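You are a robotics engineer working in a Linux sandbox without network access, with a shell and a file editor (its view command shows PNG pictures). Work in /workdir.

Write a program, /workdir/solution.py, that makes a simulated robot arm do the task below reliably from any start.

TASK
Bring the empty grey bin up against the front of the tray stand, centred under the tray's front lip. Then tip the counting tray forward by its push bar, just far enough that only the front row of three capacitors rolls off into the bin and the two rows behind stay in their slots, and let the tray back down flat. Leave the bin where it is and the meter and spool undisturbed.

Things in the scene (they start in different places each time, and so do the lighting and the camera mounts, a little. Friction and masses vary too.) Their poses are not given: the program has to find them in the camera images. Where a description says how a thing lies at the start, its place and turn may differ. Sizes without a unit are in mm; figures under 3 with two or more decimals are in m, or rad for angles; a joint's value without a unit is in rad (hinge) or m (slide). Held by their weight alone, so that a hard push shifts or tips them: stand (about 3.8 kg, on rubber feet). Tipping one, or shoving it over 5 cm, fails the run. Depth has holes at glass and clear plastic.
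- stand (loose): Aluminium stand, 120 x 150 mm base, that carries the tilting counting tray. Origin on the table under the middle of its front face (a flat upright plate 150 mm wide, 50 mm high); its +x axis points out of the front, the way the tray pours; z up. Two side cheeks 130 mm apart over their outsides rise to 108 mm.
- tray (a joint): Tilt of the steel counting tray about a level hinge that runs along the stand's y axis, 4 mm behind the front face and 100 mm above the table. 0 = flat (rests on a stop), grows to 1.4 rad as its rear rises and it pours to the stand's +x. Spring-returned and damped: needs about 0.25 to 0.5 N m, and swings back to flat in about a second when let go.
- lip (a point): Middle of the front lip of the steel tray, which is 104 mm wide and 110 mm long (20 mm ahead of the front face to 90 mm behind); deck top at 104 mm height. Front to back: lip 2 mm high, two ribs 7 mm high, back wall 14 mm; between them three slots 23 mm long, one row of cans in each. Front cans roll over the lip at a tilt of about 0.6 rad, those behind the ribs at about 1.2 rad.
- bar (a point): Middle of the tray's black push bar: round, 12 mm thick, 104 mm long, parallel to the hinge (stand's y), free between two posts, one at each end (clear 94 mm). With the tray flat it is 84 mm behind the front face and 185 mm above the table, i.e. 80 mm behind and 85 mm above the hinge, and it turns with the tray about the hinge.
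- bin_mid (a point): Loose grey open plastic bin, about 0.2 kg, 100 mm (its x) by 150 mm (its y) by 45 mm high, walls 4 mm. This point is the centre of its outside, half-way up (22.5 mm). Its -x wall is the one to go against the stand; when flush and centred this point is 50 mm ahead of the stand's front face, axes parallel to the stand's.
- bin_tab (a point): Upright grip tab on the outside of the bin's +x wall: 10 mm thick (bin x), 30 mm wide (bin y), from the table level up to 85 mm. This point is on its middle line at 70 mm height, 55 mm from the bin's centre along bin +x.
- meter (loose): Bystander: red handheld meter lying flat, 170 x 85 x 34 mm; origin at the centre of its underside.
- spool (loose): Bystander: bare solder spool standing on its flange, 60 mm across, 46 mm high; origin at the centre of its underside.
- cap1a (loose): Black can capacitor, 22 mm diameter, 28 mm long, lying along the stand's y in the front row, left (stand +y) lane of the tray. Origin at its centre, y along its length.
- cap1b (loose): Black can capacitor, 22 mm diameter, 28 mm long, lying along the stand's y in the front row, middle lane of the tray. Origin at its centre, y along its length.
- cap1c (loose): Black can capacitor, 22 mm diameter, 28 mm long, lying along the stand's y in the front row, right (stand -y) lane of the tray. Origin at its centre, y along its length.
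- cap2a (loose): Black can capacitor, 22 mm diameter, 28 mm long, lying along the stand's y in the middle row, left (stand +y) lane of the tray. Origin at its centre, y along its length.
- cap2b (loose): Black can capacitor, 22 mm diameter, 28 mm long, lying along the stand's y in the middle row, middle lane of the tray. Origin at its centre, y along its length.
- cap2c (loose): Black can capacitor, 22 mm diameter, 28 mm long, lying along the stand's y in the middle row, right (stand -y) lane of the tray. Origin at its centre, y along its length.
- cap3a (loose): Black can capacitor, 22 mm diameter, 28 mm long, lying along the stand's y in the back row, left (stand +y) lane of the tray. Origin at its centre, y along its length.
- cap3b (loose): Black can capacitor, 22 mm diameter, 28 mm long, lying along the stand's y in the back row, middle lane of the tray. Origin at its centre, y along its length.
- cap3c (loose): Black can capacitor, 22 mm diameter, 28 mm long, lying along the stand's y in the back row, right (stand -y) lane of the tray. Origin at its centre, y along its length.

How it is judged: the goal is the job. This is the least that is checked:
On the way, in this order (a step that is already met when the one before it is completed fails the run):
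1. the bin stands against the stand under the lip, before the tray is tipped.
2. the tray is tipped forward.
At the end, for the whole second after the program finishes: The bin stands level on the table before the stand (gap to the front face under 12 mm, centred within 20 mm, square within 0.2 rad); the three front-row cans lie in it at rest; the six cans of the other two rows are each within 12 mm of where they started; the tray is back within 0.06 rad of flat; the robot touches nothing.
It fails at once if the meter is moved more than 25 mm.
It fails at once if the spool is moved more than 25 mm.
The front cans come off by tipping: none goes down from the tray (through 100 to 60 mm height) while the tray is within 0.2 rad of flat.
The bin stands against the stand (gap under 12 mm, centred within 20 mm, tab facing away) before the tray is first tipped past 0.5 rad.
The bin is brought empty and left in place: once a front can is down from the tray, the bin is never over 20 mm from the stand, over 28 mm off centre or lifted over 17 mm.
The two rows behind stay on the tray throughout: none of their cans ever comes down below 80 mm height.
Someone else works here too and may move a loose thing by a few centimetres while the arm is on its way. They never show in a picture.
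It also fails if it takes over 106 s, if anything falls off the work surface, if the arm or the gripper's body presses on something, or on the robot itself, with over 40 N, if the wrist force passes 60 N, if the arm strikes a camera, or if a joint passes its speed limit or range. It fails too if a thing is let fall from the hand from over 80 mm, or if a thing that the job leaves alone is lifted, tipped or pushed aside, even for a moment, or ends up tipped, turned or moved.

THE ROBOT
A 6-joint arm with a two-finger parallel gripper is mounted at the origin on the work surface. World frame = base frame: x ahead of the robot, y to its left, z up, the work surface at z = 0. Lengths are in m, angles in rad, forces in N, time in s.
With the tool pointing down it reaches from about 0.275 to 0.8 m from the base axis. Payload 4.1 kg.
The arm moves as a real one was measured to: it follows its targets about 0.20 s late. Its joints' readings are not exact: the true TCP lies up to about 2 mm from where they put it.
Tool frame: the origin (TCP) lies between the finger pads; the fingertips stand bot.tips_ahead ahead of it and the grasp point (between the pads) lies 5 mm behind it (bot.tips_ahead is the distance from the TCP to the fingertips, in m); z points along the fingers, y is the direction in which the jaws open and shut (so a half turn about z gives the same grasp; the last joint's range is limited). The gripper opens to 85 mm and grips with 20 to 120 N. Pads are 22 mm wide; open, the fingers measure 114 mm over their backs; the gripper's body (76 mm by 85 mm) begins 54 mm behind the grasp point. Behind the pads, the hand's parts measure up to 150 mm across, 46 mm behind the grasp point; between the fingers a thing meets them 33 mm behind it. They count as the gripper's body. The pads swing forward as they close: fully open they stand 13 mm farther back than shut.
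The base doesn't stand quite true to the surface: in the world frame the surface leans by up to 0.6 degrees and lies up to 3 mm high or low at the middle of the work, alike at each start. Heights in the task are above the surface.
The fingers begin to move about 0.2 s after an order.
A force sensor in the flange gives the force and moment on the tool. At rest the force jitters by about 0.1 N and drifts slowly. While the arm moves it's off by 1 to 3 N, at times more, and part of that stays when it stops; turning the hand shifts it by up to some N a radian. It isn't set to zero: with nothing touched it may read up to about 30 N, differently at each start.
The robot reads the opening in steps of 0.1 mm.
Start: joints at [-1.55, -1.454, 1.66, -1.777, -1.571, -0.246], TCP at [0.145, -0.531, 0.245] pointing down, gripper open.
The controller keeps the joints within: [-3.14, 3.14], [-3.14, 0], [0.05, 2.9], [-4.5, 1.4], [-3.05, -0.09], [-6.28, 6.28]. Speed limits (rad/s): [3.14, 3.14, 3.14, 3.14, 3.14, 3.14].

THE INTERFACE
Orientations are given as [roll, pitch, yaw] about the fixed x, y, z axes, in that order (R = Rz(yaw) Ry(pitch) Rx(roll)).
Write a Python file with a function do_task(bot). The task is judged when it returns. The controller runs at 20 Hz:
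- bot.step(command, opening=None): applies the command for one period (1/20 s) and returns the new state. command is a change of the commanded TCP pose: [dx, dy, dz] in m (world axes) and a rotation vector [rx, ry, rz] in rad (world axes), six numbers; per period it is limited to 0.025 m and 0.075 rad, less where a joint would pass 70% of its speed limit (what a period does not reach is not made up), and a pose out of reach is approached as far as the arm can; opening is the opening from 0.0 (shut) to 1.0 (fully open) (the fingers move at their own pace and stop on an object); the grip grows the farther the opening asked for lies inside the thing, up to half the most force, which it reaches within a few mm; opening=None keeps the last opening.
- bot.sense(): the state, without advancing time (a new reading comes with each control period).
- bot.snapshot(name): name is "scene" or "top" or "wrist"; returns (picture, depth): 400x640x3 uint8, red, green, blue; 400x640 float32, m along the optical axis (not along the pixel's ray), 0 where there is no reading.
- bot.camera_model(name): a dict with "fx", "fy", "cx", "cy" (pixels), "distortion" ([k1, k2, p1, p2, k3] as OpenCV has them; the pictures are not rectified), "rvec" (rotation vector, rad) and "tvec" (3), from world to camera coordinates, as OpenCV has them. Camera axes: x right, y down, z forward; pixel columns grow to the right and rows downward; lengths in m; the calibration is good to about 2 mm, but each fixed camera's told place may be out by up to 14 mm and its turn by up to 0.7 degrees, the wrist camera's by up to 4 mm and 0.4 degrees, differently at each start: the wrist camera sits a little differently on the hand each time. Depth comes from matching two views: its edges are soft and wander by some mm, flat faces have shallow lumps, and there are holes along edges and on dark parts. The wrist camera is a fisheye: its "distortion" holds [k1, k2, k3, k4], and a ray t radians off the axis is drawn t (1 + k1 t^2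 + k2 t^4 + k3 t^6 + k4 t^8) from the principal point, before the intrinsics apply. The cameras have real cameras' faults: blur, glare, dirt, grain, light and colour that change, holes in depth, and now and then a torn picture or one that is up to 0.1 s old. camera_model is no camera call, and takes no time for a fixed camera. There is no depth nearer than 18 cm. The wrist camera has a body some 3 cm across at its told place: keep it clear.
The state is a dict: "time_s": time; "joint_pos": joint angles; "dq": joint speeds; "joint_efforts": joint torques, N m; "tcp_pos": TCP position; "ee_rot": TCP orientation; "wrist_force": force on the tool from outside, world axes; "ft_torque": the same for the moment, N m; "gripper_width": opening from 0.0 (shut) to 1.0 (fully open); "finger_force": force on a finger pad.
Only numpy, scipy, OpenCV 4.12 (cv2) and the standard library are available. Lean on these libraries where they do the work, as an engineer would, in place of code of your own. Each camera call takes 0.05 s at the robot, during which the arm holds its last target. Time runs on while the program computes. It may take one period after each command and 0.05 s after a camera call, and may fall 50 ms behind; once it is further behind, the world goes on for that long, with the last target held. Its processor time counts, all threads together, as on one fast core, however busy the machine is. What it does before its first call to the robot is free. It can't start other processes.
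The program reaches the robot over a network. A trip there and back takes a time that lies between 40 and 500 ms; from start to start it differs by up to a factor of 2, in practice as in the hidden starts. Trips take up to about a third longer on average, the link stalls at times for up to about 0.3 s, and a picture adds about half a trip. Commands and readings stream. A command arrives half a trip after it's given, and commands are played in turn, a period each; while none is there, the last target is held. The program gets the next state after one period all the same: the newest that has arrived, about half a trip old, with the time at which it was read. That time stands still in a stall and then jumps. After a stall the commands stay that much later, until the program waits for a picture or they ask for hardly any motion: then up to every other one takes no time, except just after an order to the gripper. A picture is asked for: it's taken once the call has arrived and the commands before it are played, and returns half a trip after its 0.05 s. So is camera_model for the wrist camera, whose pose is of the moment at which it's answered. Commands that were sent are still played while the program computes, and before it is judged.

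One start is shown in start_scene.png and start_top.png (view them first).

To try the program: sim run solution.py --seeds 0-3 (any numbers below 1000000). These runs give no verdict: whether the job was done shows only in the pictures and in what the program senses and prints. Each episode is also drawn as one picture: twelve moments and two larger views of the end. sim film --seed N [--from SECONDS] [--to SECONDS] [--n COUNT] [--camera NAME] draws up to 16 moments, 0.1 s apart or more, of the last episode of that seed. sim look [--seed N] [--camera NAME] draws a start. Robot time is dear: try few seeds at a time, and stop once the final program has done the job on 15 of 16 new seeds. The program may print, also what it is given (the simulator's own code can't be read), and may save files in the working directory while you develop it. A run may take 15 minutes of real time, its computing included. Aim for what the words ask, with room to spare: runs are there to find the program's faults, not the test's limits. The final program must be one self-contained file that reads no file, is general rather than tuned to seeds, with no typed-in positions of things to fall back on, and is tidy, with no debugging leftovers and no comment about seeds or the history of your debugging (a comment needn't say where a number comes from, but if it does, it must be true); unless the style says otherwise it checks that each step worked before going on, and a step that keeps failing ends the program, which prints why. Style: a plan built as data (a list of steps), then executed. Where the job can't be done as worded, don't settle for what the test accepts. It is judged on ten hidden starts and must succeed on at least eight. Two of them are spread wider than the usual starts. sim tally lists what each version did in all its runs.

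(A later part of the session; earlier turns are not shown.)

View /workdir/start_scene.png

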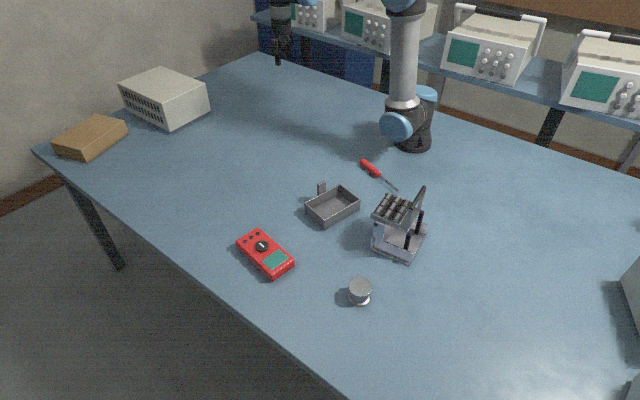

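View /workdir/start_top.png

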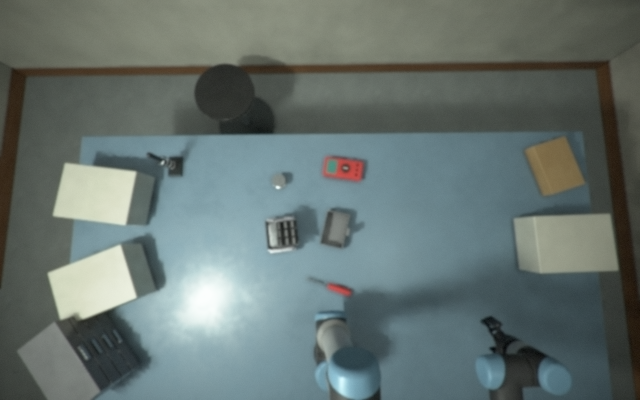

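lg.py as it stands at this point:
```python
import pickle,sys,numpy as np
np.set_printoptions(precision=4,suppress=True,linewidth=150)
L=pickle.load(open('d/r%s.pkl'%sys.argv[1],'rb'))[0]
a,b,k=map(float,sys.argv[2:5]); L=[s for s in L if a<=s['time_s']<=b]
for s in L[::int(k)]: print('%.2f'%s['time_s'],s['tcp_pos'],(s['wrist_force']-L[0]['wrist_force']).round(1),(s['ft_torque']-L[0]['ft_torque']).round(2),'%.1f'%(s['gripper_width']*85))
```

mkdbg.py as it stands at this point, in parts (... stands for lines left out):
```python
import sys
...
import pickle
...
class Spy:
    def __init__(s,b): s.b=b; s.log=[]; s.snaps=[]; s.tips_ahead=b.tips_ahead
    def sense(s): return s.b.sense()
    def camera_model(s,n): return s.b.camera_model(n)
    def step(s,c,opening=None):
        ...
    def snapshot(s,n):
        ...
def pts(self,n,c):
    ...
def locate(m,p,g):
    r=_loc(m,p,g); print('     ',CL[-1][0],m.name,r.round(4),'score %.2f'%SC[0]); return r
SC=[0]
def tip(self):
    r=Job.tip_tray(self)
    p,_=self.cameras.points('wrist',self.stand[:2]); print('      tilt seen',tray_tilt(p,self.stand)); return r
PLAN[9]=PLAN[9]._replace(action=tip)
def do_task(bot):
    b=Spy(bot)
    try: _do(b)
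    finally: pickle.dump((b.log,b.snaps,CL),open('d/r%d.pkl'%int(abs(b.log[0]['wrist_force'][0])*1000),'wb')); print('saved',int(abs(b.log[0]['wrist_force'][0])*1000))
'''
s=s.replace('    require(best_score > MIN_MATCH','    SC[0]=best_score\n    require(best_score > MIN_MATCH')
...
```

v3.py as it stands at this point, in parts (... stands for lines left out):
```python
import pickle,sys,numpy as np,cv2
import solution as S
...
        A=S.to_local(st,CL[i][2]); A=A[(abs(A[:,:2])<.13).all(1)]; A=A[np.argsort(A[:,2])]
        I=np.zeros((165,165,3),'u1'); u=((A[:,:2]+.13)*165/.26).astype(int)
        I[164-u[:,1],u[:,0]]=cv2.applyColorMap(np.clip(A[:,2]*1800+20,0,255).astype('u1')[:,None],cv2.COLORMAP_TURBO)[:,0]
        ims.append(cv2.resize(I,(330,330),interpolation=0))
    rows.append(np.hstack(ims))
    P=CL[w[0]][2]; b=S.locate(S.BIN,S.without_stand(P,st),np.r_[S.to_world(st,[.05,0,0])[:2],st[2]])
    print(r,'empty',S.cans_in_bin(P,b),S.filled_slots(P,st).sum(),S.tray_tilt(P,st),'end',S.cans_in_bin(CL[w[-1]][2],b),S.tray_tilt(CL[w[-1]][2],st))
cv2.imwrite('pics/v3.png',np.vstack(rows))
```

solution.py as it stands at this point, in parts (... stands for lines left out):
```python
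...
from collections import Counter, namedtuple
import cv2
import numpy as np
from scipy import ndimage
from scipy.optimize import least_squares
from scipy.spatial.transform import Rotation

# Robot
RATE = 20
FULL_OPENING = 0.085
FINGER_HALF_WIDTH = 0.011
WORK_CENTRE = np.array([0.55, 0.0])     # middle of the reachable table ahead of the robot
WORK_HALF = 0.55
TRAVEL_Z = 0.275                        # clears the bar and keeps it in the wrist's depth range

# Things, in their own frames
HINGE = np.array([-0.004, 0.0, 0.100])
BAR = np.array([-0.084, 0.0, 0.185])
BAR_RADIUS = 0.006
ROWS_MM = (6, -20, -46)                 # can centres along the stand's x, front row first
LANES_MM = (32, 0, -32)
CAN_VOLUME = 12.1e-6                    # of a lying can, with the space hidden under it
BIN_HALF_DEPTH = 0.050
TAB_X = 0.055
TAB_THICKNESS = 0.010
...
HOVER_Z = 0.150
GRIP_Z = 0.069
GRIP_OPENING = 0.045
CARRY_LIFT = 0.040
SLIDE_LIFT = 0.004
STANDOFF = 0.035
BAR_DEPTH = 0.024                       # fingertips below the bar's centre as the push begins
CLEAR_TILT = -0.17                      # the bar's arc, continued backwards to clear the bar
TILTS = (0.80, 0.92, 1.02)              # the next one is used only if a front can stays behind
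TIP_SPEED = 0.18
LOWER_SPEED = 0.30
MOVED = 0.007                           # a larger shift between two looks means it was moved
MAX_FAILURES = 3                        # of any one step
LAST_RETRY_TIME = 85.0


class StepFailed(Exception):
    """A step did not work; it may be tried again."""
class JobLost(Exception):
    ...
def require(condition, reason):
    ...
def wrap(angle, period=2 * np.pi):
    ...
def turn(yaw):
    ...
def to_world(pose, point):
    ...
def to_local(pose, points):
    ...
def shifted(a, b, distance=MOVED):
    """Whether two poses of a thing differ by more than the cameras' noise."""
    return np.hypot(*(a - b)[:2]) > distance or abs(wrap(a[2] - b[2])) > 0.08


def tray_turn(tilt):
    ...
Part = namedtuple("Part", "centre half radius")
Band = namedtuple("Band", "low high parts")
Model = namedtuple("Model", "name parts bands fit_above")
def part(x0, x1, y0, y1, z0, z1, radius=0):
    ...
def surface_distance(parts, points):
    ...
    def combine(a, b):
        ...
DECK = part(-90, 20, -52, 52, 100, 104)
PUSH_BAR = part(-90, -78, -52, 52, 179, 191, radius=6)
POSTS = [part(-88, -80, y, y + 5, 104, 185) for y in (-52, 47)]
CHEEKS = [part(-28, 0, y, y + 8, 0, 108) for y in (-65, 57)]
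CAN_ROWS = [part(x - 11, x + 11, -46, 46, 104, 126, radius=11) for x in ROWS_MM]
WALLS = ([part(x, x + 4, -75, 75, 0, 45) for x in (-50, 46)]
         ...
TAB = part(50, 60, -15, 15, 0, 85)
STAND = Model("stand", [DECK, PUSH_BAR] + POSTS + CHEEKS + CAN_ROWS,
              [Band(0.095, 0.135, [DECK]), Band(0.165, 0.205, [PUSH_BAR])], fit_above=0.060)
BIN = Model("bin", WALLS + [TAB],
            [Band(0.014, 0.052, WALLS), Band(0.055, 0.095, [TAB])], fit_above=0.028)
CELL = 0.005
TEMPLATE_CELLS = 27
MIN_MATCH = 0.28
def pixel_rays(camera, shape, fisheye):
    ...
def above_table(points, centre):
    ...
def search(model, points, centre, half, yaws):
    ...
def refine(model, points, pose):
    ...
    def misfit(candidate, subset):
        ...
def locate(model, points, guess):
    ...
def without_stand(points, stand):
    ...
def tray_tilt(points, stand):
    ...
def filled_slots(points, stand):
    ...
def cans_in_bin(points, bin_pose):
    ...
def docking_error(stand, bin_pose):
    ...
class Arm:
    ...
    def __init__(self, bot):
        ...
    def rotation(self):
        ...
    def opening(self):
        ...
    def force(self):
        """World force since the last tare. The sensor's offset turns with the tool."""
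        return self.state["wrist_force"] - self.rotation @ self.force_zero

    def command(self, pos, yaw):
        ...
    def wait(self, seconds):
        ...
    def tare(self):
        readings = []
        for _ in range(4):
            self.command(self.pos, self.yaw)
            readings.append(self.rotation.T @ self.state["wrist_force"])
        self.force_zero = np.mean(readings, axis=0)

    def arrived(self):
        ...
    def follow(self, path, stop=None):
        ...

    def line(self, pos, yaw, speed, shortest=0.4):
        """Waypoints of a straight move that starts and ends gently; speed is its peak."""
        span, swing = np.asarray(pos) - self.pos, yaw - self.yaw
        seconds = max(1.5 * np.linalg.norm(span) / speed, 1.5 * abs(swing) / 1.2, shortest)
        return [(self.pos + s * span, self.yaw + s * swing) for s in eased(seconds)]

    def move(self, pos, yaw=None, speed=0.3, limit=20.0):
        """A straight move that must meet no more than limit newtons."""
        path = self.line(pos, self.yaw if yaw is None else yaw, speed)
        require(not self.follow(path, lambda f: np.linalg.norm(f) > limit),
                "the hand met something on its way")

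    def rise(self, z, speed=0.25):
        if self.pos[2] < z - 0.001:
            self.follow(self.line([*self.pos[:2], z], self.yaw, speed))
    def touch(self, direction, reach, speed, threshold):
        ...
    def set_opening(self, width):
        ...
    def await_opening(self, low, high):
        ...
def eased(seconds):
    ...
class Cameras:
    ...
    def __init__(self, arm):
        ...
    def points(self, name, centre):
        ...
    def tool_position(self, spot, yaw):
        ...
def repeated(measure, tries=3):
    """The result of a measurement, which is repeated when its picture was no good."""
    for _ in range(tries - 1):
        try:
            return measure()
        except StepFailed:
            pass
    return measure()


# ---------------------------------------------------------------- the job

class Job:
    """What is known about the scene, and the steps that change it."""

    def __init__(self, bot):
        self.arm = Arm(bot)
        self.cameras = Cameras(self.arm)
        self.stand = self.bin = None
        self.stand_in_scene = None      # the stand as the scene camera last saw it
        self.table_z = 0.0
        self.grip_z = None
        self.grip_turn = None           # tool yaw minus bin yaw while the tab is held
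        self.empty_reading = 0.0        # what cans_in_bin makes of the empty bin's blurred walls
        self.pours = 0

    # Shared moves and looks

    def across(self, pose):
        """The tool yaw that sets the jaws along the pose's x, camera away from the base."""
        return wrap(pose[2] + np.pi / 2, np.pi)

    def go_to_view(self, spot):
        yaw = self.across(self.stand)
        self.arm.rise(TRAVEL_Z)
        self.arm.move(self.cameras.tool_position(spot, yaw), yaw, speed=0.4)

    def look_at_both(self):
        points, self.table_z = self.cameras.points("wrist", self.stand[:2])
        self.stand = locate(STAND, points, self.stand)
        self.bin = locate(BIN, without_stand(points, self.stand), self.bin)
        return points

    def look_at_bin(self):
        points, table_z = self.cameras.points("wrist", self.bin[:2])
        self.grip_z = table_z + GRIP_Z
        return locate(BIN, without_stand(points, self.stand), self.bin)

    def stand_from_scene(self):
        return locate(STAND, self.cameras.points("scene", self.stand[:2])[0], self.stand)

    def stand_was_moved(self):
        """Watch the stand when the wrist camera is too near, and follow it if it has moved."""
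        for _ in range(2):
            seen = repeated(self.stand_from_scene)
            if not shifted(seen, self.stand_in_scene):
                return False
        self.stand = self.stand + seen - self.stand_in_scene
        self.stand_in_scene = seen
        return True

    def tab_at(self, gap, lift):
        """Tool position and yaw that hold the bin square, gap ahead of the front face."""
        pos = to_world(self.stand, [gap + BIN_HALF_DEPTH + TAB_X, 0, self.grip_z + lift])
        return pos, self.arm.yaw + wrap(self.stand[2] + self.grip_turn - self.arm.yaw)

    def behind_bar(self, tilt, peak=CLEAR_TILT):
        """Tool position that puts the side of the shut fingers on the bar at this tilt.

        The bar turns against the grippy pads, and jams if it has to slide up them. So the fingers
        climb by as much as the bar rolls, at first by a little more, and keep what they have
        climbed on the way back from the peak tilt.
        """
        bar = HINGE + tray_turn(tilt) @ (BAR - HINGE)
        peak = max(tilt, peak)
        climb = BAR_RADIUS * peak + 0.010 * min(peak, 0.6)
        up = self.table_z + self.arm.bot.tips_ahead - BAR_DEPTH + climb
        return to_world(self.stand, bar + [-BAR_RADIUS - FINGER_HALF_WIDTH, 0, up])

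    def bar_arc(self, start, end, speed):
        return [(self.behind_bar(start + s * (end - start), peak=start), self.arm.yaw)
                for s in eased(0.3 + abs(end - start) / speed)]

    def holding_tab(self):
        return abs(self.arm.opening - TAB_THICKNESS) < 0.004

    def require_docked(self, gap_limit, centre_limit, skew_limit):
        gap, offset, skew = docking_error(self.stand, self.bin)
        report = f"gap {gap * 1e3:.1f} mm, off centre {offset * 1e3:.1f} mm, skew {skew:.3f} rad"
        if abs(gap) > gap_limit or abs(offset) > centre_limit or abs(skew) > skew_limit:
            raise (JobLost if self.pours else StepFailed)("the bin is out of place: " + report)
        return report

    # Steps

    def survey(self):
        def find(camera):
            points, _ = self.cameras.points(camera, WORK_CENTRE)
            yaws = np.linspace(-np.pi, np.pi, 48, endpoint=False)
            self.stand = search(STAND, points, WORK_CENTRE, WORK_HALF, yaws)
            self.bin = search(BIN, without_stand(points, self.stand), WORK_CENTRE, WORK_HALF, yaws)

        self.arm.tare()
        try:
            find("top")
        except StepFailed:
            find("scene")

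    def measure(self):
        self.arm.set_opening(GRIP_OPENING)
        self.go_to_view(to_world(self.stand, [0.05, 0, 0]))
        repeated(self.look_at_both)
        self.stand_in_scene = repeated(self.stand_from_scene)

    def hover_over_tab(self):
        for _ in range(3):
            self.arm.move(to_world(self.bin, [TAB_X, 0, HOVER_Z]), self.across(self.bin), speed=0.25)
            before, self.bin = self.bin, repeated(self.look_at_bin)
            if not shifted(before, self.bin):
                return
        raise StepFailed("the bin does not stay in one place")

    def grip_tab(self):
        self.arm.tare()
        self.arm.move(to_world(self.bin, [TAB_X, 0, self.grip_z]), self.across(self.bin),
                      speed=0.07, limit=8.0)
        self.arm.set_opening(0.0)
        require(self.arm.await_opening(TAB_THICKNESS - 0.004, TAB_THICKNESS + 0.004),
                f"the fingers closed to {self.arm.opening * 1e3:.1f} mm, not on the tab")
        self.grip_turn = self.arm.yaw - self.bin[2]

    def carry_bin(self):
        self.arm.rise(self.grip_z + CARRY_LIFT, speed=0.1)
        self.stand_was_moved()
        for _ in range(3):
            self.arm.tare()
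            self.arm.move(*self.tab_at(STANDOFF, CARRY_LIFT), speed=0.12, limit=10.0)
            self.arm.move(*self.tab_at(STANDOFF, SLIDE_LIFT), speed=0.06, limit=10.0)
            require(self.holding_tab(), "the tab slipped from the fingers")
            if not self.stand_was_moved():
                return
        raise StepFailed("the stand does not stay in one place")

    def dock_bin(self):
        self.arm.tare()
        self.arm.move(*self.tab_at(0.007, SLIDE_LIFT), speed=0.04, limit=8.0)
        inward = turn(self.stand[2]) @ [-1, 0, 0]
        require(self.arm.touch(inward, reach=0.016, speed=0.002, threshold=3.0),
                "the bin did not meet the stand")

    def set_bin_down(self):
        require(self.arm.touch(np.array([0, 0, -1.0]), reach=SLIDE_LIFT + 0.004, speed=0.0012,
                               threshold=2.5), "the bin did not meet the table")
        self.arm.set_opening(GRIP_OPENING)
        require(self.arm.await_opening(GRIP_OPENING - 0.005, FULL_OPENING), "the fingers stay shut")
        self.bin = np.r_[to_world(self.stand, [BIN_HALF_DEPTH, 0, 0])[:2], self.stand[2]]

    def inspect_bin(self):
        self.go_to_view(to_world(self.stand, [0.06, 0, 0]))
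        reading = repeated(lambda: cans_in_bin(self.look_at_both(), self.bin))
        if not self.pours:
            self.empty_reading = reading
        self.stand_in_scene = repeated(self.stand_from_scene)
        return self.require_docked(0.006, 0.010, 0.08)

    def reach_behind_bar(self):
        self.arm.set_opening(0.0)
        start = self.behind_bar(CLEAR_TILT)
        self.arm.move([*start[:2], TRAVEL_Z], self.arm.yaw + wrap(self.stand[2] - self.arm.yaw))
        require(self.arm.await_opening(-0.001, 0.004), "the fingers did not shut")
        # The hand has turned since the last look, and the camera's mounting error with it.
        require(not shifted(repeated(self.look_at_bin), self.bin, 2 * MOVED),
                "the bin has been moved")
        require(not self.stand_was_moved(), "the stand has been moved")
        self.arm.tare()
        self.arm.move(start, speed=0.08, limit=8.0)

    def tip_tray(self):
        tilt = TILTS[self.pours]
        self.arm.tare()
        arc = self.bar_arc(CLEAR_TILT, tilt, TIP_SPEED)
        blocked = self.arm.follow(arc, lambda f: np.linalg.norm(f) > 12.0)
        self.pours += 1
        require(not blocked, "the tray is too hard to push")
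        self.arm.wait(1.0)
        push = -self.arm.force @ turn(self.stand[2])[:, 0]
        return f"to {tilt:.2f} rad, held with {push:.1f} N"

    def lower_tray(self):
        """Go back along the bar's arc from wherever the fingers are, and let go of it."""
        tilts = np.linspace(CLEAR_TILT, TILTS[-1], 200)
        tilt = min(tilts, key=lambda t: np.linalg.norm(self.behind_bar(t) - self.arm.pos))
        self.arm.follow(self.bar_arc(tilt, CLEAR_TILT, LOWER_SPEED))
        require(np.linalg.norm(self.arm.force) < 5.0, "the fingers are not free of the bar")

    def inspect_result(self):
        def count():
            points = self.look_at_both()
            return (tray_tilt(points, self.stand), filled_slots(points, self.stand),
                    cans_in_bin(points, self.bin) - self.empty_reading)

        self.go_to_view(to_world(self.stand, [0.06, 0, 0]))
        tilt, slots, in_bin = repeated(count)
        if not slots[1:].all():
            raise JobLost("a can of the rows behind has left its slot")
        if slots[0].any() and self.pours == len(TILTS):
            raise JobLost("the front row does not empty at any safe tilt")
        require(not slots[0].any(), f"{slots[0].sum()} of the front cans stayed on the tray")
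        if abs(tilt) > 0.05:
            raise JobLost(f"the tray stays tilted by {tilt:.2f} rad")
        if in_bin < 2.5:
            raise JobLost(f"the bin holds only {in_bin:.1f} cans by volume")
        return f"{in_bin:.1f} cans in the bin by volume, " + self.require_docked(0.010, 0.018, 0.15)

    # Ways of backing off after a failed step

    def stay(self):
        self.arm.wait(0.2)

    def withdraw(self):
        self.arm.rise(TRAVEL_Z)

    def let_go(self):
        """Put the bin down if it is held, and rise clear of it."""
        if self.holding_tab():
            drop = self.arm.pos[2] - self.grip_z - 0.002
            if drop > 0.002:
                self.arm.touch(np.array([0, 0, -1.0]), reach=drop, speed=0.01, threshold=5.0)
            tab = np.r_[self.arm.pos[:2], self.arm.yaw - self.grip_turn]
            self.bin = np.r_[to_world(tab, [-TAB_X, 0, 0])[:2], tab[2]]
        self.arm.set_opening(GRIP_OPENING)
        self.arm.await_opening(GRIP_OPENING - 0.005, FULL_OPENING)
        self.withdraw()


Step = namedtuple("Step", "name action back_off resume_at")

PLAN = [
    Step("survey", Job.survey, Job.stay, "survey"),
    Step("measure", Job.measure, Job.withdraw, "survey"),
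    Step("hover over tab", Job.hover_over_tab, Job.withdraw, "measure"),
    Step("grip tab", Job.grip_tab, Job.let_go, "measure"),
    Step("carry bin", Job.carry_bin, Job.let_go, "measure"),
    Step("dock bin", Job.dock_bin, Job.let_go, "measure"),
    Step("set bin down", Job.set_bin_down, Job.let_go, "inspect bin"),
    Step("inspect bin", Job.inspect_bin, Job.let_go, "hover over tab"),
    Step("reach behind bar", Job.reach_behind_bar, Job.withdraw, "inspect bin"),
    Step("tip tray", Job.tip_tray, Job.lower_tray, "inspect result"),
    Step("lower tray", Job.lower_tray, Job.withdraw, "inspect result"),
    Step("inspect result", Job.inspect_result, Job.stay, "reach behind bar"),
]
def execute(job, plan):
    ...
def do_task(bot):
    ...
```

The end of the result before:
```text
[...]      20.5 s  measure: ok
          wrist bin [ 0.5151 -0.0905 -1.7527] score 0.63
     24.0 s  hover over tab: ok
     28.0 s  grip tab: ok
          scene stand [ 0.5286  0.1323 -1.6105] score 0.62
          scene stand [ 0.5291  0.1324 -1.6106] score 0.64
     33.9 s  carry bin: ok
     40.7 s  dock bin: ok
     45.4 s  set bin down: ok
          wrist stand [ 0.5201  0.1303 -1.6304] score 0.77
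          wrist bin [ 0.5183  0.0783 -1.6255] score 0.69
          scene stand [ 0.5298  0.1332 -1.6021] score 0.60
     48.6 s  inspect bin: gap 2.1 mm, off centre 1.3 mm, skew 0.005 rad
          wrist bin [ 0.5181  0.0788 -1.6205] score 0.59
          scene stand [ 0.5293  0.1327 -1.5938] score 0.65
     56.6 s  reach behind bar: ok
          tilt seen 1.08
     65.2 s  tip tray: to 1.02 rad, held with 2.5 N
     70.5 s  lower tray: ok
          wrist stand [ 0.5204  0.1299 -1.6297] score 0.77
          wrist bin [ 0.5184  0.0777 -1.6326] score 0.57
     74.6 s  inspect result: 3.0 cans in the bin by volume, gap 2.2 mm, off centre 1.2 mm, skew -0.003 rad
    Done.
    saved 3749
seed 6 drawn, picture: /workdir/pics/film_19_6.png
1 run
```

```bash
cd /workdir; rm d/r*.pkl; cat > probe3.py <<'E'
import numpy as np
from scipy.spatial.transform import Rotation
E
sed -i 's/pickle.dump((b.log,b.snaps,CL)/pickle.dump((b.log,b.snaps[-4:],CL[-4:])/' mkdbg.py; python3 mkdbg.py; sim run dbg.py --seeds 5 | grep -v '^          '
```

```text
seed 5: stopped at 106.01 s: out of time (106.01 s, 1.99 s of it while the program computed)
  peaks (forces smoothed over 0.04 s; joint_speed as a share of its limit): {'wrist_N': 8.78, 'joint_speed': 0.41}
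  printed:
      0.4 s  survey: ok
      6.0 s  measure: ok
      9.0 s  hover over tab: ok
     12.8 s  grip tab: ok
     17.8 s  carry bin: ok
     25.0 s  dock bin: ok
     29.6 s  set bin down: ok
     32.6 s  inspect bin: gap 2.2 mm, off centre 0.5 mm, skew -0.000 rad
     37.0 s  reach behind bar failed: the hand met something on its way
     37.2 s  inspect bin failed: the hand met something on its way
     38.7 s  hover over tab failed: the hand met something on its way
     39.1 s  measure failed: the hand met something on its way
     39.3 s  survey: ok
     42.8 s  measure: ok
     45.4 s  hover over tab: ok
     49.2 s  grip tab: ok
     53.8 s  carry bin: ok
     60.9 s  dock bin: ok
     65.7 s  set bin down: ok
     68.8 s  inspect bin: gap 2.0 mm, off centre -0.6 mm, skew -0.013 rad
     72.8 s  reach behind bar failed: the hand met something on its way
     73.1 s  inspect bin failed: the hand met something on its way
     74.3 s  hover over tab failed: the hand met something on its way
     74.7 s  measure failed: the hand met something on its way
     74.9 s  survey: ok
     78.4 s  measure: ok
     81.0 s  hover over tab: ok
     84.9 s  grip tab: ok
     89.5 s  carry bin: ok
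     96.4 s  dock bin: ok
    101.2 s  set bin down: ok
    104.4 s  inspect bin: gap 1.6 mm, off centre -0.7 mm, skew -0.007 rad
    saved 1786
seed 5 drawn, picture: /workdir/pics/film_20_5.png
1 run
```

```bash
cd /workdir; python3 - <<'E'
import pickle,numpy as np
from scipy.spatial.transform import Rotation as R
np.set_printoptions(precision=2,suppress=True,linewidth=150)
L=pickle.load(open('d/r1786.pkl','rb'))[0]
for s in [s for s in L if s['time_s']<43 and not 10<s['time_s']<24][::8]:
    print('%.1f'%s['time_s'],s['tcp_pos'],'%.2f'%s['ee_rot'][2],s['joint_pos'],s['wrist_force'],R.from_euler('xyz',s['ee_rot']).inv().apply(s['wrist_force']))
E
```

```text
0.2 [ 0.15 -0.53  0.25] -1.30 [-1.55 -1.45  1.66 -1.78 -1.57 -0.25] [ 1.79 -8.82 -1.74] [8.98 0.6  1.74]
1.4 [ 0.15 -0.53  0.25] -1.30 [-1.55 -1.45  1.66 -1.78 -1.57 -0.25] [ 1.63 -8.9  -1.85] [9.01 0.78 1.85]
1.8 [ 0.15 -0.53  0.26] -1.30 [-1.55 -1.46  1.63 -1.75 -1.57 -0.25] [  0.96 -10.58  -2.37] [10.46  1.86  2.36]
2.2 [ 0.15 -0.53  0.27] -1.30 [-1.55 -1.47  1.6  -1.7  -1.57 -0.25] [ 1.94 -9.13 -2.17] [9.32 0.53 2.17]
2.6 [ 0.15 -0.53  0.27] -1.30 [-1.55 -1.47  1.6  -1.7  -1.57 -0.25] [ 1.73 -9.   -2.04] [9.14 0.7  2.04]
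3.0 [ 0.16 -0.51  0.28] -1.27 [-1.53 -1.51  1.64 -1.71 -1.57 -0.26] [  1.51 -11.04  -0.65] [10.99  1.84  0.65]
3.4 [ 0.2  -0.44  0.28] -1.15 [-1.43 -1.64  1.77 -1.7  -1.57 -0.28] [  1.33 -10.02  -1.45] [9.7  2.87 1.44]
3.8 [ 0.26 -0.32  0.28] -0.97 [-1.23 -1.81  1.91 -1.68 -1.57 -0.26] [  1.8  -11.44  -2.7 ] [10.47  4.97  2.7 ]
4.2 [ 0.32 -0.21  0.28] -0.78 [-0.93 -1.89  1.97 -1.65 -1.57 -0.15] [  0.25 -10.41  -0.57] [7.51 7.21 0.57]
4.6 [ 0.39 -0.07  0.28] -0.56 [-0.52 -1.84  1.94 -1.67 -1.57  0.04] [  0.66 -11.22  -1.79] [6.56 9.13 1.79]
5.0 [0.46 0.05 0.28] -0.36 [-0.18 -1.68  1.81 -1.7  -1.57  0.19] [ -2.18 -10.55  -3.01] [ 1.72 10.63  3.01]
5.4 [0.51 0.15 0.28] -0.21 [ 0.03 -1.51  1.65 -1.71 -1.57  0.24] [  0.52 -10.45  -3.66] [ 2.71 10.1   3.66]
5.8 [0.53 0.2  0.27] -0.14 [ 0.11 -1.42  1.55 -1.7  -1.57  0.25] [ -0.16 -11.97  -1.22] [ 1.49 11.88  1.22]
7.1 [0.53 0.2  0.28] -0.13 [ 0.12 -1.41  1.54 -1.69 -1.57  0.25] [ -0.37 -11.9   -1.88] [ 1.19 11.84  1.88]
7.5 [0.54 0.2  0.27] -0.14 [ 0.11 -1.42  1.55 -1.7  -1.57  0.25] [  0.9  -11.27  -0.98] [ 2.45 11.03  0.98]
7.9 [0.54 0.15 0.24] -0.23 [ 0.02 -1.42  1.65 -1.8  -1.57  0.25] [  1.87 -12.01  -1.45] [ 4.51 11.29  1.45]
8.3 [0.55 0.07 0.18] -0.35 [-0.11 -1.4   1.76 -1.93 -1.57  0.24] [  0.28 -10.21  -1.63] [3.79 9.49 1.63]
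8.7 [0.55 0.03 0.15] -0.43 [-0.19 -1.37  1.81 -2.01 -1.57  0.23] [  1.07 -11.57  -1.82] [ 5.77 10.09  1.82]
9.5 [0.55 0.02 0.15] -0.43 [-0.2  -1.37  1.82 -2.02 -1.57  0.23] [ -0.24 -10.62  -1.24] [4.25 9.74 1.24]
9.9 [0.55 0.02 0.15] -0.43 [-0.2  -1.37  1.82 -2.02 -1.57  0.23] [ -0.02 -10.4   -1.27] [4.36 9.44 1.27]
24.4 [0.59 0.11 0.07] -0.11 [-0.03 -1.17  1.77 -2.18 -1.57  0.08] [ -0.72 -12.53  -4.62] [ 0.68 12.54  4.63]
24.8 [0.59 0.12 0.07] -0.11 [-0.03 -1.17  1.77 -2.18 -1.57  0.08] [ -1.02 -15.2   -4.15] [ 0.68 15.21  4.16]
25.1 [0.59 0.12 0.07] -0.11 [-0.03 -1.17  1.77 -2.18 -1.57  0.08] [ -2.29 -20.48  -2.8 ] [ 0.01 20.6   2.84]
25.5 [0.59 0.12 0.07] -0.11 [-0.03 -1.17  1.77 -2.18 -1.57  0.08] [ -0.33 -14.04  -4.41] [ 1.24 13.99  4.42]
25.9 [0.59 0.12 0.07] -0.11 [-0.03 -1.17  1.78 -2.18 -1.57  0.08] [ -0.69 -13.86  -4.05] [ 0.86 13.84  4.06]
26.4 [0.59 0.12 0.07] -0.11 [-0.03 -1.17  1.78 -2.18 -1.57  0.08] [ -0.65 -13.65  -3.93] [ 0.88 13.63  3.93]
26.8 [0.59 0.12 0.07] -0.11 [-0.03 -1.17  1.78 -2.18 -1.57  0.08] [ -0.58 -13.71  -3.65] [ 0.95 13.69  3.65]
27.1 [0.59 0.12 0.07] -0.11 [-0.03 -1.17  1.78 -2.18 -1.57  0.08] [ -0.17 -13.85  -3.54] [ 1.37 13.79  3.55]
27.6 [0.59 0.12 0.07] -0.11 [-0.03 -1.17  1.78 -2.18 -1.57  0.08] [ -0.71 -13.93  -3.43] [ 0.85 13.92  3.44]
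27.9 [0.59 0.12 0.07] -0.11 [-0.03 -1.16  1.78 -2.18 -1.57  0.08] [ -0.61 -13.93  -3.7 ] [ 0.95 13.91  3.7 ]
28.3 [0.59 0.12 0.07] -0.11 [-0.03 -1.16  1.78 -2.18 -1.57  0.08] [ -1.77 -14.77  -1.  ] [-0.11 14.88  1.01]
28.8 [0.59 0.12 0.07] -0.11 [-0.03 -1.16  1.78 -2.19 -1.57  0.08] [ -4.38 -14.73   5.16] [-2.71 15.13 -5.15]
29.1 [0.59 0.12 0.07] -0.11 [-0.03 -1.16  1.78 -2.19 -1.57  0.08] [ -0.97 -11.83  -2.58] [ 0.35 11.86  2.59]
29.5 [0.59 0.12 0.07] -0.11 [-0.03 -1.16  1.78 -2.19 -1.57  0.08] [ -0.45 -11.99  -1.81] [ 0.89 11.96  1.81]
29.9 [0.59 0.12 0.07] -0.11 [-0.03 -1.16  1.78 -2.19 -1.57  0.08] [ -0.36 -12.12  -1.67] [ 0.99 12.08  1.67]
30.4 [0.59 0.12 0.1 ] -0.11 [-0.03 -1.21  1.74 -2.11 -1.57  0.08] [ -0.55 -11.19  -2.2 ] [ 0.7  11.19  2.2 ]
30.8 [0.59 0.12 0.19] -0.11 [-0.03 -1.29  1.61 -1.89 -1.57  0.08] [  1.47 -11.65  -1.43] [ 2.76 11.41  1.43]
31.1 [0.59 0.12 0.26] -0.11 [-0.03 -1.33  1.47 -1.71 -1.57  0.08] [  0.08 -11.63  -0.1 ] [ 1.38 11.54  0.1 ]
31.6 [0.59 0.12 0.27] -0.11 [-0.03 -1.34  1.44 -1.68 -1.57  0.08] [ -0.53 -12.29  -2.09] [ 0.84 12.27  2.09]
31.9 [0.59 0.12 0.27] -0.11 [-0.02 -1.34  1.45 -1.68 -1.57  0.09] [  2.61 -13.46  -2.61] [ 4.11 13.08  2.61]
32.3 [0.54 0.18 0.28] -0.11 [ 0.09 -1.42  1.54 -1.7  -1.57  0.2 ] [  0.58 -10.78  -0.79] [ 1.76 10.65  0.79]
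33.7 [0.53 0.19 0.27] -0.11 [ 0.1  -1.43  1.55 -1.7  -1.57  0.21] [ -0.27 -12.27  -1.9 ] [ 1.1  12.22  1.9 ]
34.1 [0.53 0.19 0.28] -0.12 [ 0.1  -1.43  1.55 -1.7  -1.57  0.22] [ -0.38 -12.16  -1.47] [ 1.05 12.12  1.47]
34.5 [0.54 0.2  0.27] -0.21 [ 0.12 -1.41  1.53 -1.69 -1.57  0.33] [ -0.92 -12.42  -1.48] [ 1.75 12.33  1.48]
34.9 [0.56 0.23 0.28] -0.55 [ 0.17 -1.34  1.45 -1.68 -1.57  0.71] [ -0.21 -11.12  -1.44] [5.61 9.61 1.44]
35.3 [0.58 0.27 0.28] -1.01 [ 0.23 -1.24  1.32 -1.65 -1.57  1.24] [  0.97 -10.95  -2.5 ] [9.78 5.01 2.5 ]
35.7 [0.6  0.31 0.28] -1.42 [ 0.27 -1.15  1.2  -1.61 -1.57  1.69] [ 1.33 -8.97 -1.7 ] [9.07 0.03 1.7 ]
36.1 [0.61 0.33 0.27] -1.61 [ 0.3  -1.11  1.13 -1.59 -1.57  1.91] [ 3.58 -7.75 -2.66] [ 7.58 -3.91  2.66]
36.5 [0.6  0.3  0.28] -1.30 [ 0.26 -1.18  1.24 -1.63 -1.57  1.56] [ 2.6  -8.74 -2.42] [ 9.12 -0.18  2.42]
36.9 [0.59 0.29 0.28] -1.18 [ 0.25 -1.21  1.27 -1.64 -1.57  1.43] [ 1.24 -9.08 -1.89] [8.88 2.3  1.89]
37.2 [0.59 0.29 0.28] -1.18 [ 0.25 -1.21  1.27 -1.64 -1.57  1.42] [ 1.51 -8.99 -1.87] [8.88 2.04 1.87]
37.7 [0.59 0.28 0.28] -1.16 [ 0.24 -1.21  1.28 -1.64 -1.57  1.4 ] [ 1.47 -9.02 -1.47] [8.86 2.27 1.47]
38.1 [0.59 0.29 0.28] -1.18 [ 0.25 -1.21  1.27 -1.64 -1.57  1.42] [ 1.65 -8.94 -1.72] [8.89 1.9  1.72]
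38.5 [0.59 0.29 0.28] -1.18 [ 0.25 -1.21  1.27 -1.64 -1.57  1.43] [ 1.45 -9.07 -1.52] [8.94 2.12 1.52]
38.9 [0.59 0.29 0.28] -1.18 [ 0.25 -1.21  1.27 -1.64 -1.57  1.42] [ 1.55 -9.31 -1.24] [9.19 2.14 1.24]
39.3 [0.59 0.29 0.28] -1.17 [ 0.25 -1.21  1.28 -1.64 -1.57  1.42] [ 1.44 -9.71 -1.63] [9.5  2.44 1.63]
41.0 [0.59 0.29 0.28] -1.18 [ 0.25 -1.21  1.27 -1.64 -1.57  1.42] [ 1.23 -9.23 -1.63] [9.   2.39 1.63]
41.4 [0.58 0.28 0.28] -1.07 [ 0.23 -1.23  1.31 -1.65 -1.57  1.3 ] [ 1.64 -8.15 -1.69] [7.94 2.47 1.69]
41.8 [0.56 0.24 0.28] -0.70 [ 0.19 -1.31  1.42 -1.67 -1.57  0.88] [  0.13 -10.5   -1.96] [6.83 7.98 1.96]
42.2 [0.54 0.21 0.28] -0.30 [ 0.13 -1.4   1.52 -1.69 -1.57  0.43] [ -0.33 -11.8    0.15] [ 3.15 11.37 -0.15]
42.6 [0.53 0.19 0.28] -0.14 [ 0.11 -1.43  1.56 -1.7  -1.57  0.24] [ -0.58 -11.41  -1.57] [ 0.98 11.38  1.57]
```

```bash
cd /workdir; python3 - <<'E'
s=open('solution.py').read()
def rep(a,b):
    global s
    assert s.count(a)==1,a
    s=s.replace(a,b)
rep('''        """World force since the last tare. The sensor's offset turns with the tool."""
        return self.state["wrist_force"] - self.rotation @ self.force_zero''','''        """The change in wrist force since the last tare."""
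        return self.state["wrist_force"] - self.force_zero''')
rep('readings.append(self.rotation.T @ self.state["wrist_force"])','readings.append(self.state["wrist_force"])')
rep('''speed=0.3, limit=20.0):
        """A straight move that must meet no more than limit newtons."""
        path = self.line(pos, self.yaw if yaw is None else yaw, speed)
        require(not self.follow(path, lambda f''','''speed=0.3, limit=15.0):
        """A straight move that must meet no more than limit newtons."""
        yaw = self.yaw if yaw is None else yaw
        limit += FORCE_DRIFT * abs(yaw - self.yaw)
        self.tare()
        require(not self.follow(self.line(pos, yaw, speed), lambda f''')
rep("FINGER_HALF_WIDTH = 0.011\n","FINGER_HALF_WIDTH = 0.011\nFORCE_DRIFT = 10.0                      # allowance on the force reading, per radian of hand turn\n")
rep("        self.arm.tare()\n        try:","        try:")
rep("        self.arm.tare()\n        self.arm.move(to_world","        self.arm.move(to_world")
rep("            self.arm.tare()\n            self.arm.move(*","            self.arm.move(*")
rep("        self.arm.tare()\n        self.arm.move(*","        self.arm.move(*")
rep("        self.arm.tare()\n        self.arm.move(start","        self.arm.move(start")
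rep("(0.80, 0.92, 1.02)","(0.80, 0.90, 1.00)")
rep('''    def go_to_view(self, spot):
        yaw = self.across(self.stand)
''','''    def go_to_view(self):
        """Put the wrist camera over the bin's place at the stand."""
        spot, yaw = to_world(self.stand, [0.06, self.view_shift, 0]), self.across(self.stand)
''')
rep("self.go_to_view(to_world(self.stand, [0.05, 0, 0]))","self.go_to_view()")
s=s.replace("self.go_to_view(to_world(self.stand, [0.06, 0, 0]))","self.go_to_view()")
rep("        self.pours = 0\n","        self.view_shift = 0.0\n        self.pours = 0\n        self.result = None              # tray tilt, filled slots, cans in the bin\n")
rep('''        self.stand_in_scene = repeated(self.stand_from_scene)
        return self.require''','''        self.stand_in_scene = repeated(self.stand_from_scene)

    def check_docking(self):
        return self.require''')
rep('''        tilt, slots, in_bin = repeated(count)
''','''        self.result = repeated(count)

    def check_result(self):
        tilt, slots, in_bin = self.result
''')
rep('''    def let_go(self):''','''    def change_view(self):
        self.view_shift = -0.025 if self.view_shift > 0 else 0.025
        self.withdraw()

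    def let_go(self):''')
rep('Job.measure, Job.withdraw','Job.measure, Job.change_view')
rep('''    Step("inspect bin", Job.inspect_bin, Job.let_go, "hover over tab"),
''','''    Step("inspect bin", Job.inspect_bin, Job.change_view, "inspect bin"),
    Step("check docking", Job.check_docking, Job.let_go, "hover over tab"),
''')
rep('''    Step("inspect result", Job.inspect_result, Job.stay, "reach behind bar"),
''','''    Step("inspect result", Job.inspect_result, Job.change_view, "inspect result"),
    Step("check result", Job.check_result, Job.stay, "reach behind bar"),
''')
open('solution.py','w').write(s)
s=open('mkdbg.py').read()
s=s.replace("PLAN[9]=PLAN[9]._replace(action=tip)","PLAN[10]=PLAN[10]._replace(action=tip)\ndef surv(self):\n    Job.survey(self); print('      top',self.stand.round(3),self.bin.round(3))\nPLAN[0]=PLAN[0]._replace(action=surv)")
open('mkdbg.py','w').write(s)
E
python3 mkdbg.py; cp dbg.py inj.py; echo 'TILTS=(0.45,0.66,0.80)' >> inj.py; sim run inj.py --seeds 5; sim run dbg.py --seeds 7-10
```

```text
seed 5: ran (78.28 s, 0.82 s of it while the program computed)
  peaks (forces smoothed over 0.04 s; joint_speed as a share of its limit): {'wrist_N': 8.07, 'joint_speed': 0.41}
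  printed:
          top [ 0.605  0.22  -1.702] [ 0.575  0.08  -1.963]
      0.0 s  survey: ok
          wrist stand [ 0.6041  0.2191 -1.6792] score 0.78
          wrist bin [ 0.5774  0.0745 -2.0018] score 0.80
          scene stand [ 0.6052  0.215  -1.6334] score 0.62
      6.0 s  measure: ok
          wrist bin [ 0.5775  0.075  -2.0033] score 0.55
      9.1 s  hover over tab: ok
     13.0 s  grip tab: ok
          scene stand [ 0.605   0.2151 -1.6352] score 0.63
          scene stand [ 0.6014  0.2155 -1.662 ] score 0.65
     18.2 s  carry bin: ok
     25.3 s  dock bin: ok
     29.8 s  set bin down: ok
          wrist stand [ 0.6047  0.2193 -1.6802] score 0.80
          wrist bin [ 0.5984  0.1672 -1.6781] score 0.42
          scene stand [ 0.6036  0.2153 -1.6532] score 0.69
     33.0 s  inspect bin: ok
     33.0 s  check docking: gap 2.5 mm, off centre -0.6 mm, skew 0.002 rad
          wrist bin [ 0.5937  0.1656 -1.6842] score 0.63
          scene stand [ 0.6019  0.2153 -1.6525] score 0.61
     41.1 s  reach behind bar: ok
          tilt seen 0.5
     46.4 s  tip tray: to 0.45 rad, held with 2.1 N
     49.7 s  lower tray: ok
          wrist stand [ 0.604   0.2185 -1.6864] score 0.79
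          wrist bin [ 0.5984  0.1676 -1.6773] score 0.71
     54.0 s  inspect result: ok
     54.0 s  check result failed: 3 of the front cans stayed on the tray
          wrist bin [ 0.5932  0.1657 -1.6813] score 0.69
          scene stand [ 0.602   0.213  -1.6485] score 0.65
     61.7 s  reach behind bar: ok
          tilt seen 0.7400000000000002
     68.2 s  tip tray: to 0.66 rad, held with 2.9 N
     72.1 s  lower tray: ok
          wrist stand [ 0.604   0.2193 -1.6793] score 0.80
          wrist bin [ 0.5988  0.1674 -1.6843] score 0.64
     76.3 s  inspect result: ok
     76.3 s  check result: 3.1 cans in the bin by volume, gap 2.1 mm, off centre 0.4 mm, skew -0.005 rad
    Done.
    saved 1850
seed 5 drawn, picture: /workdir/pics/film_21_5.png
1 run
seed 7: ran (58.72 s, 0.78 s of it while the program computed)
  peaks (forces smoothed over 0.04 s; joint_speed as a share of its limit): {'wrist_N': 11.01, 'joint_speed': 0.42}
  printed:
          top [ 0.565  0.21  -1.702] [ 0.57   0.045 -1.44 ]
      0.0 s  survey: ok
          wrist stand [ 0.5671  0.2139 -1.709 ] score 0.82
          wrist bin [ 0.5733  0.0449 -1.4832] score 0.78
          scene stand [ 0.5601  0.2207 -1.6548] score 0.67
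      6.0 s  measure: ok
          wrist bin [ 0.5721  0.0463 -1.4833] score 0.65
      9.4 s  hover over tab: ok
     13.4 s  grip tab: ok
          scene stand [ 0.5579  0.2212 -1.6785] score 0.66
          scene stand [ 0.5601  0.2209 -1.654 ] score 0.67
     18.8 s  carry bin: ok
     24.6 s  dock bin: ok
     29.3 s  set bin down: ok
          wrist stand [ 0.5677  0.2139 -1.706 ] score 0.79
          wrist bin [ 0.5605  0.162  -1.7033] score 0.67
          scene stand [ 0.556   0.2217 -1.698 ] score 0.64
     32.5 s  inspect bin: ok
     32.5 s  check docking: gap 2.3 mm, off centre -0.1 mm, skew 0.003 rad
          wrist bin [ 0.5628  0.161  -1.7089] score 0.65
          scene stand [ 0.5601  0.2208 -1.6644] score 0.64
     40.6 s  reach behind bar: ok
          tilt seen 0.8600000000000001
     48.1 s  tip tray: to 0.80 rad, held with 2.9 N
     52.5 s  lower tray: ok
          wrist stand [ 0.5673  0.2139 -1.7129] score 0.80
          wrist bin [ 0.5602  0.1615 -1.7144] score 0.63
     56.8 s  inspect result: ok
     56.8 s  check result: 2.7 cans in the bin by volume, gap 2.8 mm, off centre 0.3 mm, skew -0.002 rad
    Done.
    saved 2146
seed 8: ran (56.65 s, 0.7 s of it while the program computed)
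  peaks (forces smoothed over 0.04 s; joint_speed as a share of its limit): {'wrist_N': 8.72, 'joint_speed': 0.46}
  printed:
          top [ 0.44   0.135 -1.44 ] [ 0.46  -0.075 -1.571]
      0.0 s  survey: ok
          wrist stand [ 0.436   0.1401 -1.4219] score 0.78
          wrist bin [ 0.4579 -0.0708 -1.5111] score 0.72
          scene stand [ 0.4509  0.1388 -1.385 ] score 0.55
      5.4 s  measure: ok
          wrist bin [ 0.458  -0.0688 -1.5054] score 0.64
      8.6 s  hover over tab: ok
     12.3 s  grip tab: ok
          scene stand [ 0.4492  0.1411 -1.3964] score 0.55
          scene stand [ 0.4505  0.1401 -1.3812] score 0.57
     17.9 s  carry bin: ok
     23.8 s  dock bin: ok
     28.3 s  set bin down: ok
          wrist stand [ 0.4361  0.1403 -1.4244] score 0.79
          wrist bin [ 0.4435  0.0882 -1.4179] score 0.66
          scene stand [ 0.4505  0.1402 -1.3949] score 0.54
     31.5 s  inspect bin: ok
     31.5 s  check docking: gap 2.7 mm, off centre -0.3 mm, skew 0.006 rad
          wrist bin [ 0.4449  0.089  -1.4208] score 0.63
          scene stand [ 0.4506  0.1399 -1.3838] score 0.54
     39.1 s  reach behind bar: ok
          tilt seen 0.8000000000000003
     46.4 s  tip tray: to 0.80 rad, held with 2.5 N
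     50.7 s  lower tray: ok
          wrist stand [ 0.4362  0.1403 -1.4214] score 0.76
          wrist bin [ 0.4431  0.0881 -1.4244] score 0.59
     54.8 s  inspect result: ok
     54.8 s  check result: 3.1 cans in the bin by volume, gap 2.6 mm, off centre -0.9 mm, skew -0.003 rad
    Done.
    saved 8
seed 9: ran (56.95 s, 0.87 s of it while the program computed)
  peaks (forces smoothed over 0.04 s; joint_speed as a share of its limit): {'wrist_N': 7.43, 'joint_speed': 0.44}
  printed:
          top [ 0.5   0.19 -1.44] [ 0.56   0.    -1.178]
      0.0 s  survey: ok
          wrist stand [ 0.4867  0.1801 -1.4288] score 0.79
          wrist bin [ 0.5487 -0.0125 -1.1324] score 0.73
          scene stand [ 0.4791  0.1893 -1.4013] score 0.60
      5.4 s  measure: ok
          wrist bin [ 0.5475 -0.0105 -1.129 ] score 0.63
      8.6 s  hover over tab: ok
     12.2 s  grip tab: ok
          scene stand [ 0.4816  0.1899 -1.3926] score 0.60
          scene stand [ 0.4818  0.1903 -1.3819] score 0.63
     17.6 s  carry bin: ok
     24.6 s  dock bin: ok
     29.1 s  set bin down: ok
          wrist stand [ 0.4869  0.1805 -1.4286] score 0.80
          wrist bin [ 0.4955  0.1286 -1.4248] score 0.66
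          scene stand [ 0.4814  0.1898 -1.4018] score 0.58
     32.2 s  inspect bin: ok
     32.2 s  check docking: gap 2.6 mm, off centre 1.2 mm, skew 0.004 rad
          wrist bin [ 0.4925  0.1281 -1.4255] score 0.61
          scene stand [ 0.479   0.1895 -1.406 ] score 0.61
     39.7 s  reach behind bar: ok
          tilt seen 0.8200000000000001
     46.9 s  tip tray: to 0.80 rad, held with 2.5 N
     51.0 s  lower tray: ok
          wrist stand [ 0.4868  0.1803 -1.4279] score 0.81
          wrist bin [ 0.4952  0.1281 -1.4328] score 0.65
     55.1 s  inspect result: ok
     55.1 s  check result: 2.9 cans in the bin by volume, gap 2.9 mm, off centre 0.8 mm, skew -0.005 rad
    Done.
    saved 4084
seed 10: ran (57.6 s, 0.75 s of it while the program computed)
  peaks (forces smoothed over 0.04 s; joint_speed as a share of its limit): {'wrist_N': 9.4, 'joint_speed': 0.43}
  printed:
          top [ 0.555  0.055 -1.702] [ 0.495 -0.12  -1.44 ]
      0.0 s  survey: ok
          wrist stand [ 0.556   0.0527 -1.7473] score 0.79
          wrist bin [ 0.4932 -0.1219 -1.5139] score 0.78
          scene stand [ 0.5613  0.064  -1.7191] score 0.63
      5.5 s  measure: ok
          wrist bin [ 0.4922 -0.1211 -1.5167] score 0.67
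      8.8 s  hover over tab: ok
     12.8 s  grip tab: ok
          scene stand [ 0.559   0.0644 -1.7323] score 0.63
          scene stand [ 0.5588  0.0651 -1.7407] score 0.63
     18.4 s  carry bin: ok
     23.3 s  dock bin: ok
     28.0 s  set bin down: ok
          wrist stand [ 0.5558  0.0528 -1.7492] score 0.80
          wrist bin [ 5.4830e-01  1.5000e-03 -1.7462e+00] score 0.66
          scene stand [ 0.5612  0.0651 -1.7325] score 0.60
     31.3 s  inspect bin: ok
     31.3 s  check docking: gap 1.8 mm, off centre 1.8 mm, skew 0.003 rad
          wrist bin [ 5.5330e-01 -1.5000e-03 -1.7418e+00] score 0.62
          scene stand [ 0.5589  0.0654 -1.7445] score 0.63
     39.6 s  reach behind bar: ok
          tilt seen 0.8400000000000001
     46.9 s  tip tray: to 0.80 rad, held with 3.0 N
     51.3 s  lower tray: ok
          wrist stand [ 0.5555  0.053  -1.7504] score 0.80
          wrist bin [ 5.4790e-01  1.1000e-03 -1.7415e+00] score 0.66
     55.6 s  inspect result: ok
     55.6 s  check result: 3.3 cans in the bin by volume, gap 2.5 mm, off centre 1.8 mm, skew 0.009 rad
    Done.
    saved 2761
seed 7 drawn, picture: /workdir/pics/film_25_7.png
seed 8 drawn, picture: /workdir/pics/film_25_8.png
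seed 9 drawn, picture: /workdir/pics/film_25_9.png
seed 10 drawn, picture: /workdir/pics/film_25_10.png
4 run
```

```bash
cd /workdir; sed -i 's/^MOVED = 0.007 /MOVED = 0.008 /; s/abs(wrap(a\[2\] - b\[2\])) > 0.08/abs(wrap(a[2] - b[2])) > 0.1/' solution.py; python3 mkdbg.py; cp dbg.py inj.py; cat >> inj.py <<'E'
def hov(self):
    self.bin=self.bin+[0.03,-0.03,0.25]
    return Job.hover_over_tab(self)
def car(self):
    d=np.array([-0.025,0.025,0.1]); self.stand=self.stand+d; self.stand_in_scene=self.stand_in_scene+d
    return Job.carry_bin(self)
PLAN[2]=PLAN[2]._replace(action=hov);PLAN[4]=PLAN[4]._replace(action=car)
E
sim run inj.py --seeds 11; python3 lg.py 2146 48.3 52.5 5; python3 - <<'E'
import pickle,cv2,numpy as np
I=[cv2.resize(pickle.load(open('d/r%s.pkl'%r,'rb'))[1][k][1][0][70:250,230:410,::-1],(450,450),interpolation=2) for r in (2146,4084) for k in (-2,-1)]
cv2.imwrite('pics/v3.png',np.hstack(I))
E
```

View /workdir/pics/v3.png

```text
seed 11: ran (58.01 s, 0.7 s of it while the program computed)
  peaks (forces smoothed over 0.04 s; joint_speed as a share of its limit): {'wrist_N': 7.79, 'joint_speed': 0.44}
  printed:
          top [ 0.485  0.05  -1.833] [ 0.48  -0.105 -2.094]
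      0.0 s  survey: ok
          wrist stand [ 0.4993  0.0484 -1.8144] score 0.79
          wrist bin [ 0.4954 -0.1101 -2.0694] score 0.86
          scene stand [ 0.498   0.0406 -1.7564] score 0.59
      5.1 s  measure: ok
          wrist bin [ 0.4949 -0.1076 -2.0745] score 0.42
          wrist bin [ 0.4947 -0.1071 -2.0686] score 0.66
     10.1 s  hover over tab: ok
     13.8 s  grip tab: ok
          scene stand [ 0.4979  0.0407 -1.7707] score 0.59
          scene stand [ 0.498   0.0415 -1.7811] score 0.57
          scene stand [ 0.4977  0.0408 -1.7652] score 0.57
     19.1 s  carry bin: ok
     25.0 s  dock bin: ok
     29.6 s  set bin down: ok
          wrist stand [ 0.4998  0.0487 -1.8139] score 0.80
          wrist bin [ 0.4845 -0.0037 -1.8324] score 0.69
          scene stand [ 0.4978  0.0407 -1.7751] score 0.61
     32.8 s  inspect bin: ok
     32.8 s  check docking: gap 4.4 mm, off centre -2.2 mm, skew -0.019 rad
          wrist bin [ 4.8700e-01  1.1000e-03 -1.8334e+00] score 0.62
          scene stand [ 0.4974  0.0412 -1.7844] score 0.57
     40.4 s  reach behind bar: ok
          tilt seen 0.7600000000000002
     47.7 s  tip tray: to 0.80 rad, held with 2.5 N
     52.0 s  lower tray: ok
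          wrist stand [ 0.5008  0.0487 -1.8064] score 0.74
          wrist bin [ 0.4845 -0.0037 -1.8365] score 0.66
     56.1 s  inspect result: ok
     56.1 s  check result: 2.8 cans in the bin by volume, gap 4.8 mm, off centre -3.6 mm, skew -0.030 rad
    Done.
    saved 5945
seed 11 drawn, picture: /workdir/pics/film_26_11.png
1 run
48.60 [0.5697 0.2298 0.2185] [0. 0. 0.] [0. 0. 0.] 0.0
48.86 [0.5698 0.2298 0.2185] [ 0.2  0.2 -0.1] [ 0.01  0.01 -0.01] 0.0
49.11 [0.5698 0.2303 0.2185] [-0.2 -0.1 -0.4] [-0.02  0.08  0.  ] 0.0
49.35 [0.5701 0.2328 0.2185] [ 0.8 -1.  -1.2] [-0.12 -0.02  0.  ] 0.0
49.60 [0.5708 0.2379 0.2183] [ 0.5 -1.1 -2.6] [-0.19 -0.17 -0.01] 0.0
49.86 [0.5719 0.2456 0.2178] [ 2.1 -2.  -2.6] [-0.28 -0.27  0.  ] 0.0
50.11 [0.5732 0.2548 0.2166] [ 0.9 -2.7 -2.4] [-0.31 -0.26 -0.01] 0.0
50.36 [0.5746 0.2651 0.2142] [ 1.2 -1.5 -2.4] [-0.34 -0.25  0.01] 0.0
50.60 [0.576  0.2756 0.2108] [ 0.7 -1.2 -1.6] [-0.35 -0.25  0.02] 0.0
50.85 [0.5775 0.2863 0.2061] [ 0.6 -2.  -1.3] [-0.37 -0.26  0.  ] 0.0
51.10 [0.5789 0.2963 0.2004] [ 1.3 -2.  -2.5] [-0.36 -0.24  0.01] 0.0
51.36 [0.5801 0.3056 0.1939] [ 1.6 -2.  -2.4] [-0.36 -0.25 -0.  ] 0.0
51.59 [0.5811 0.3127 0.1878] [ 0.5 -3.5 -0.6] [-0.72 -0.16 -0.  ] 0.0
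51.84 [0.582  0.3188 0.1818] [ 0.7 -3.2 -0.3] [-0.7  -0.16  0.01] 0.0
52.11 [0.5826 0.3235 0.1765] [ 0.5 -3.1 -0.6] [-0.71 -0.17  0.01] 0.0
52.36 [0.5829 0.3261 0.1733] [ 0.4 -3.4 -0.5] [-0.71 -0.14  0.02] 0.0
```

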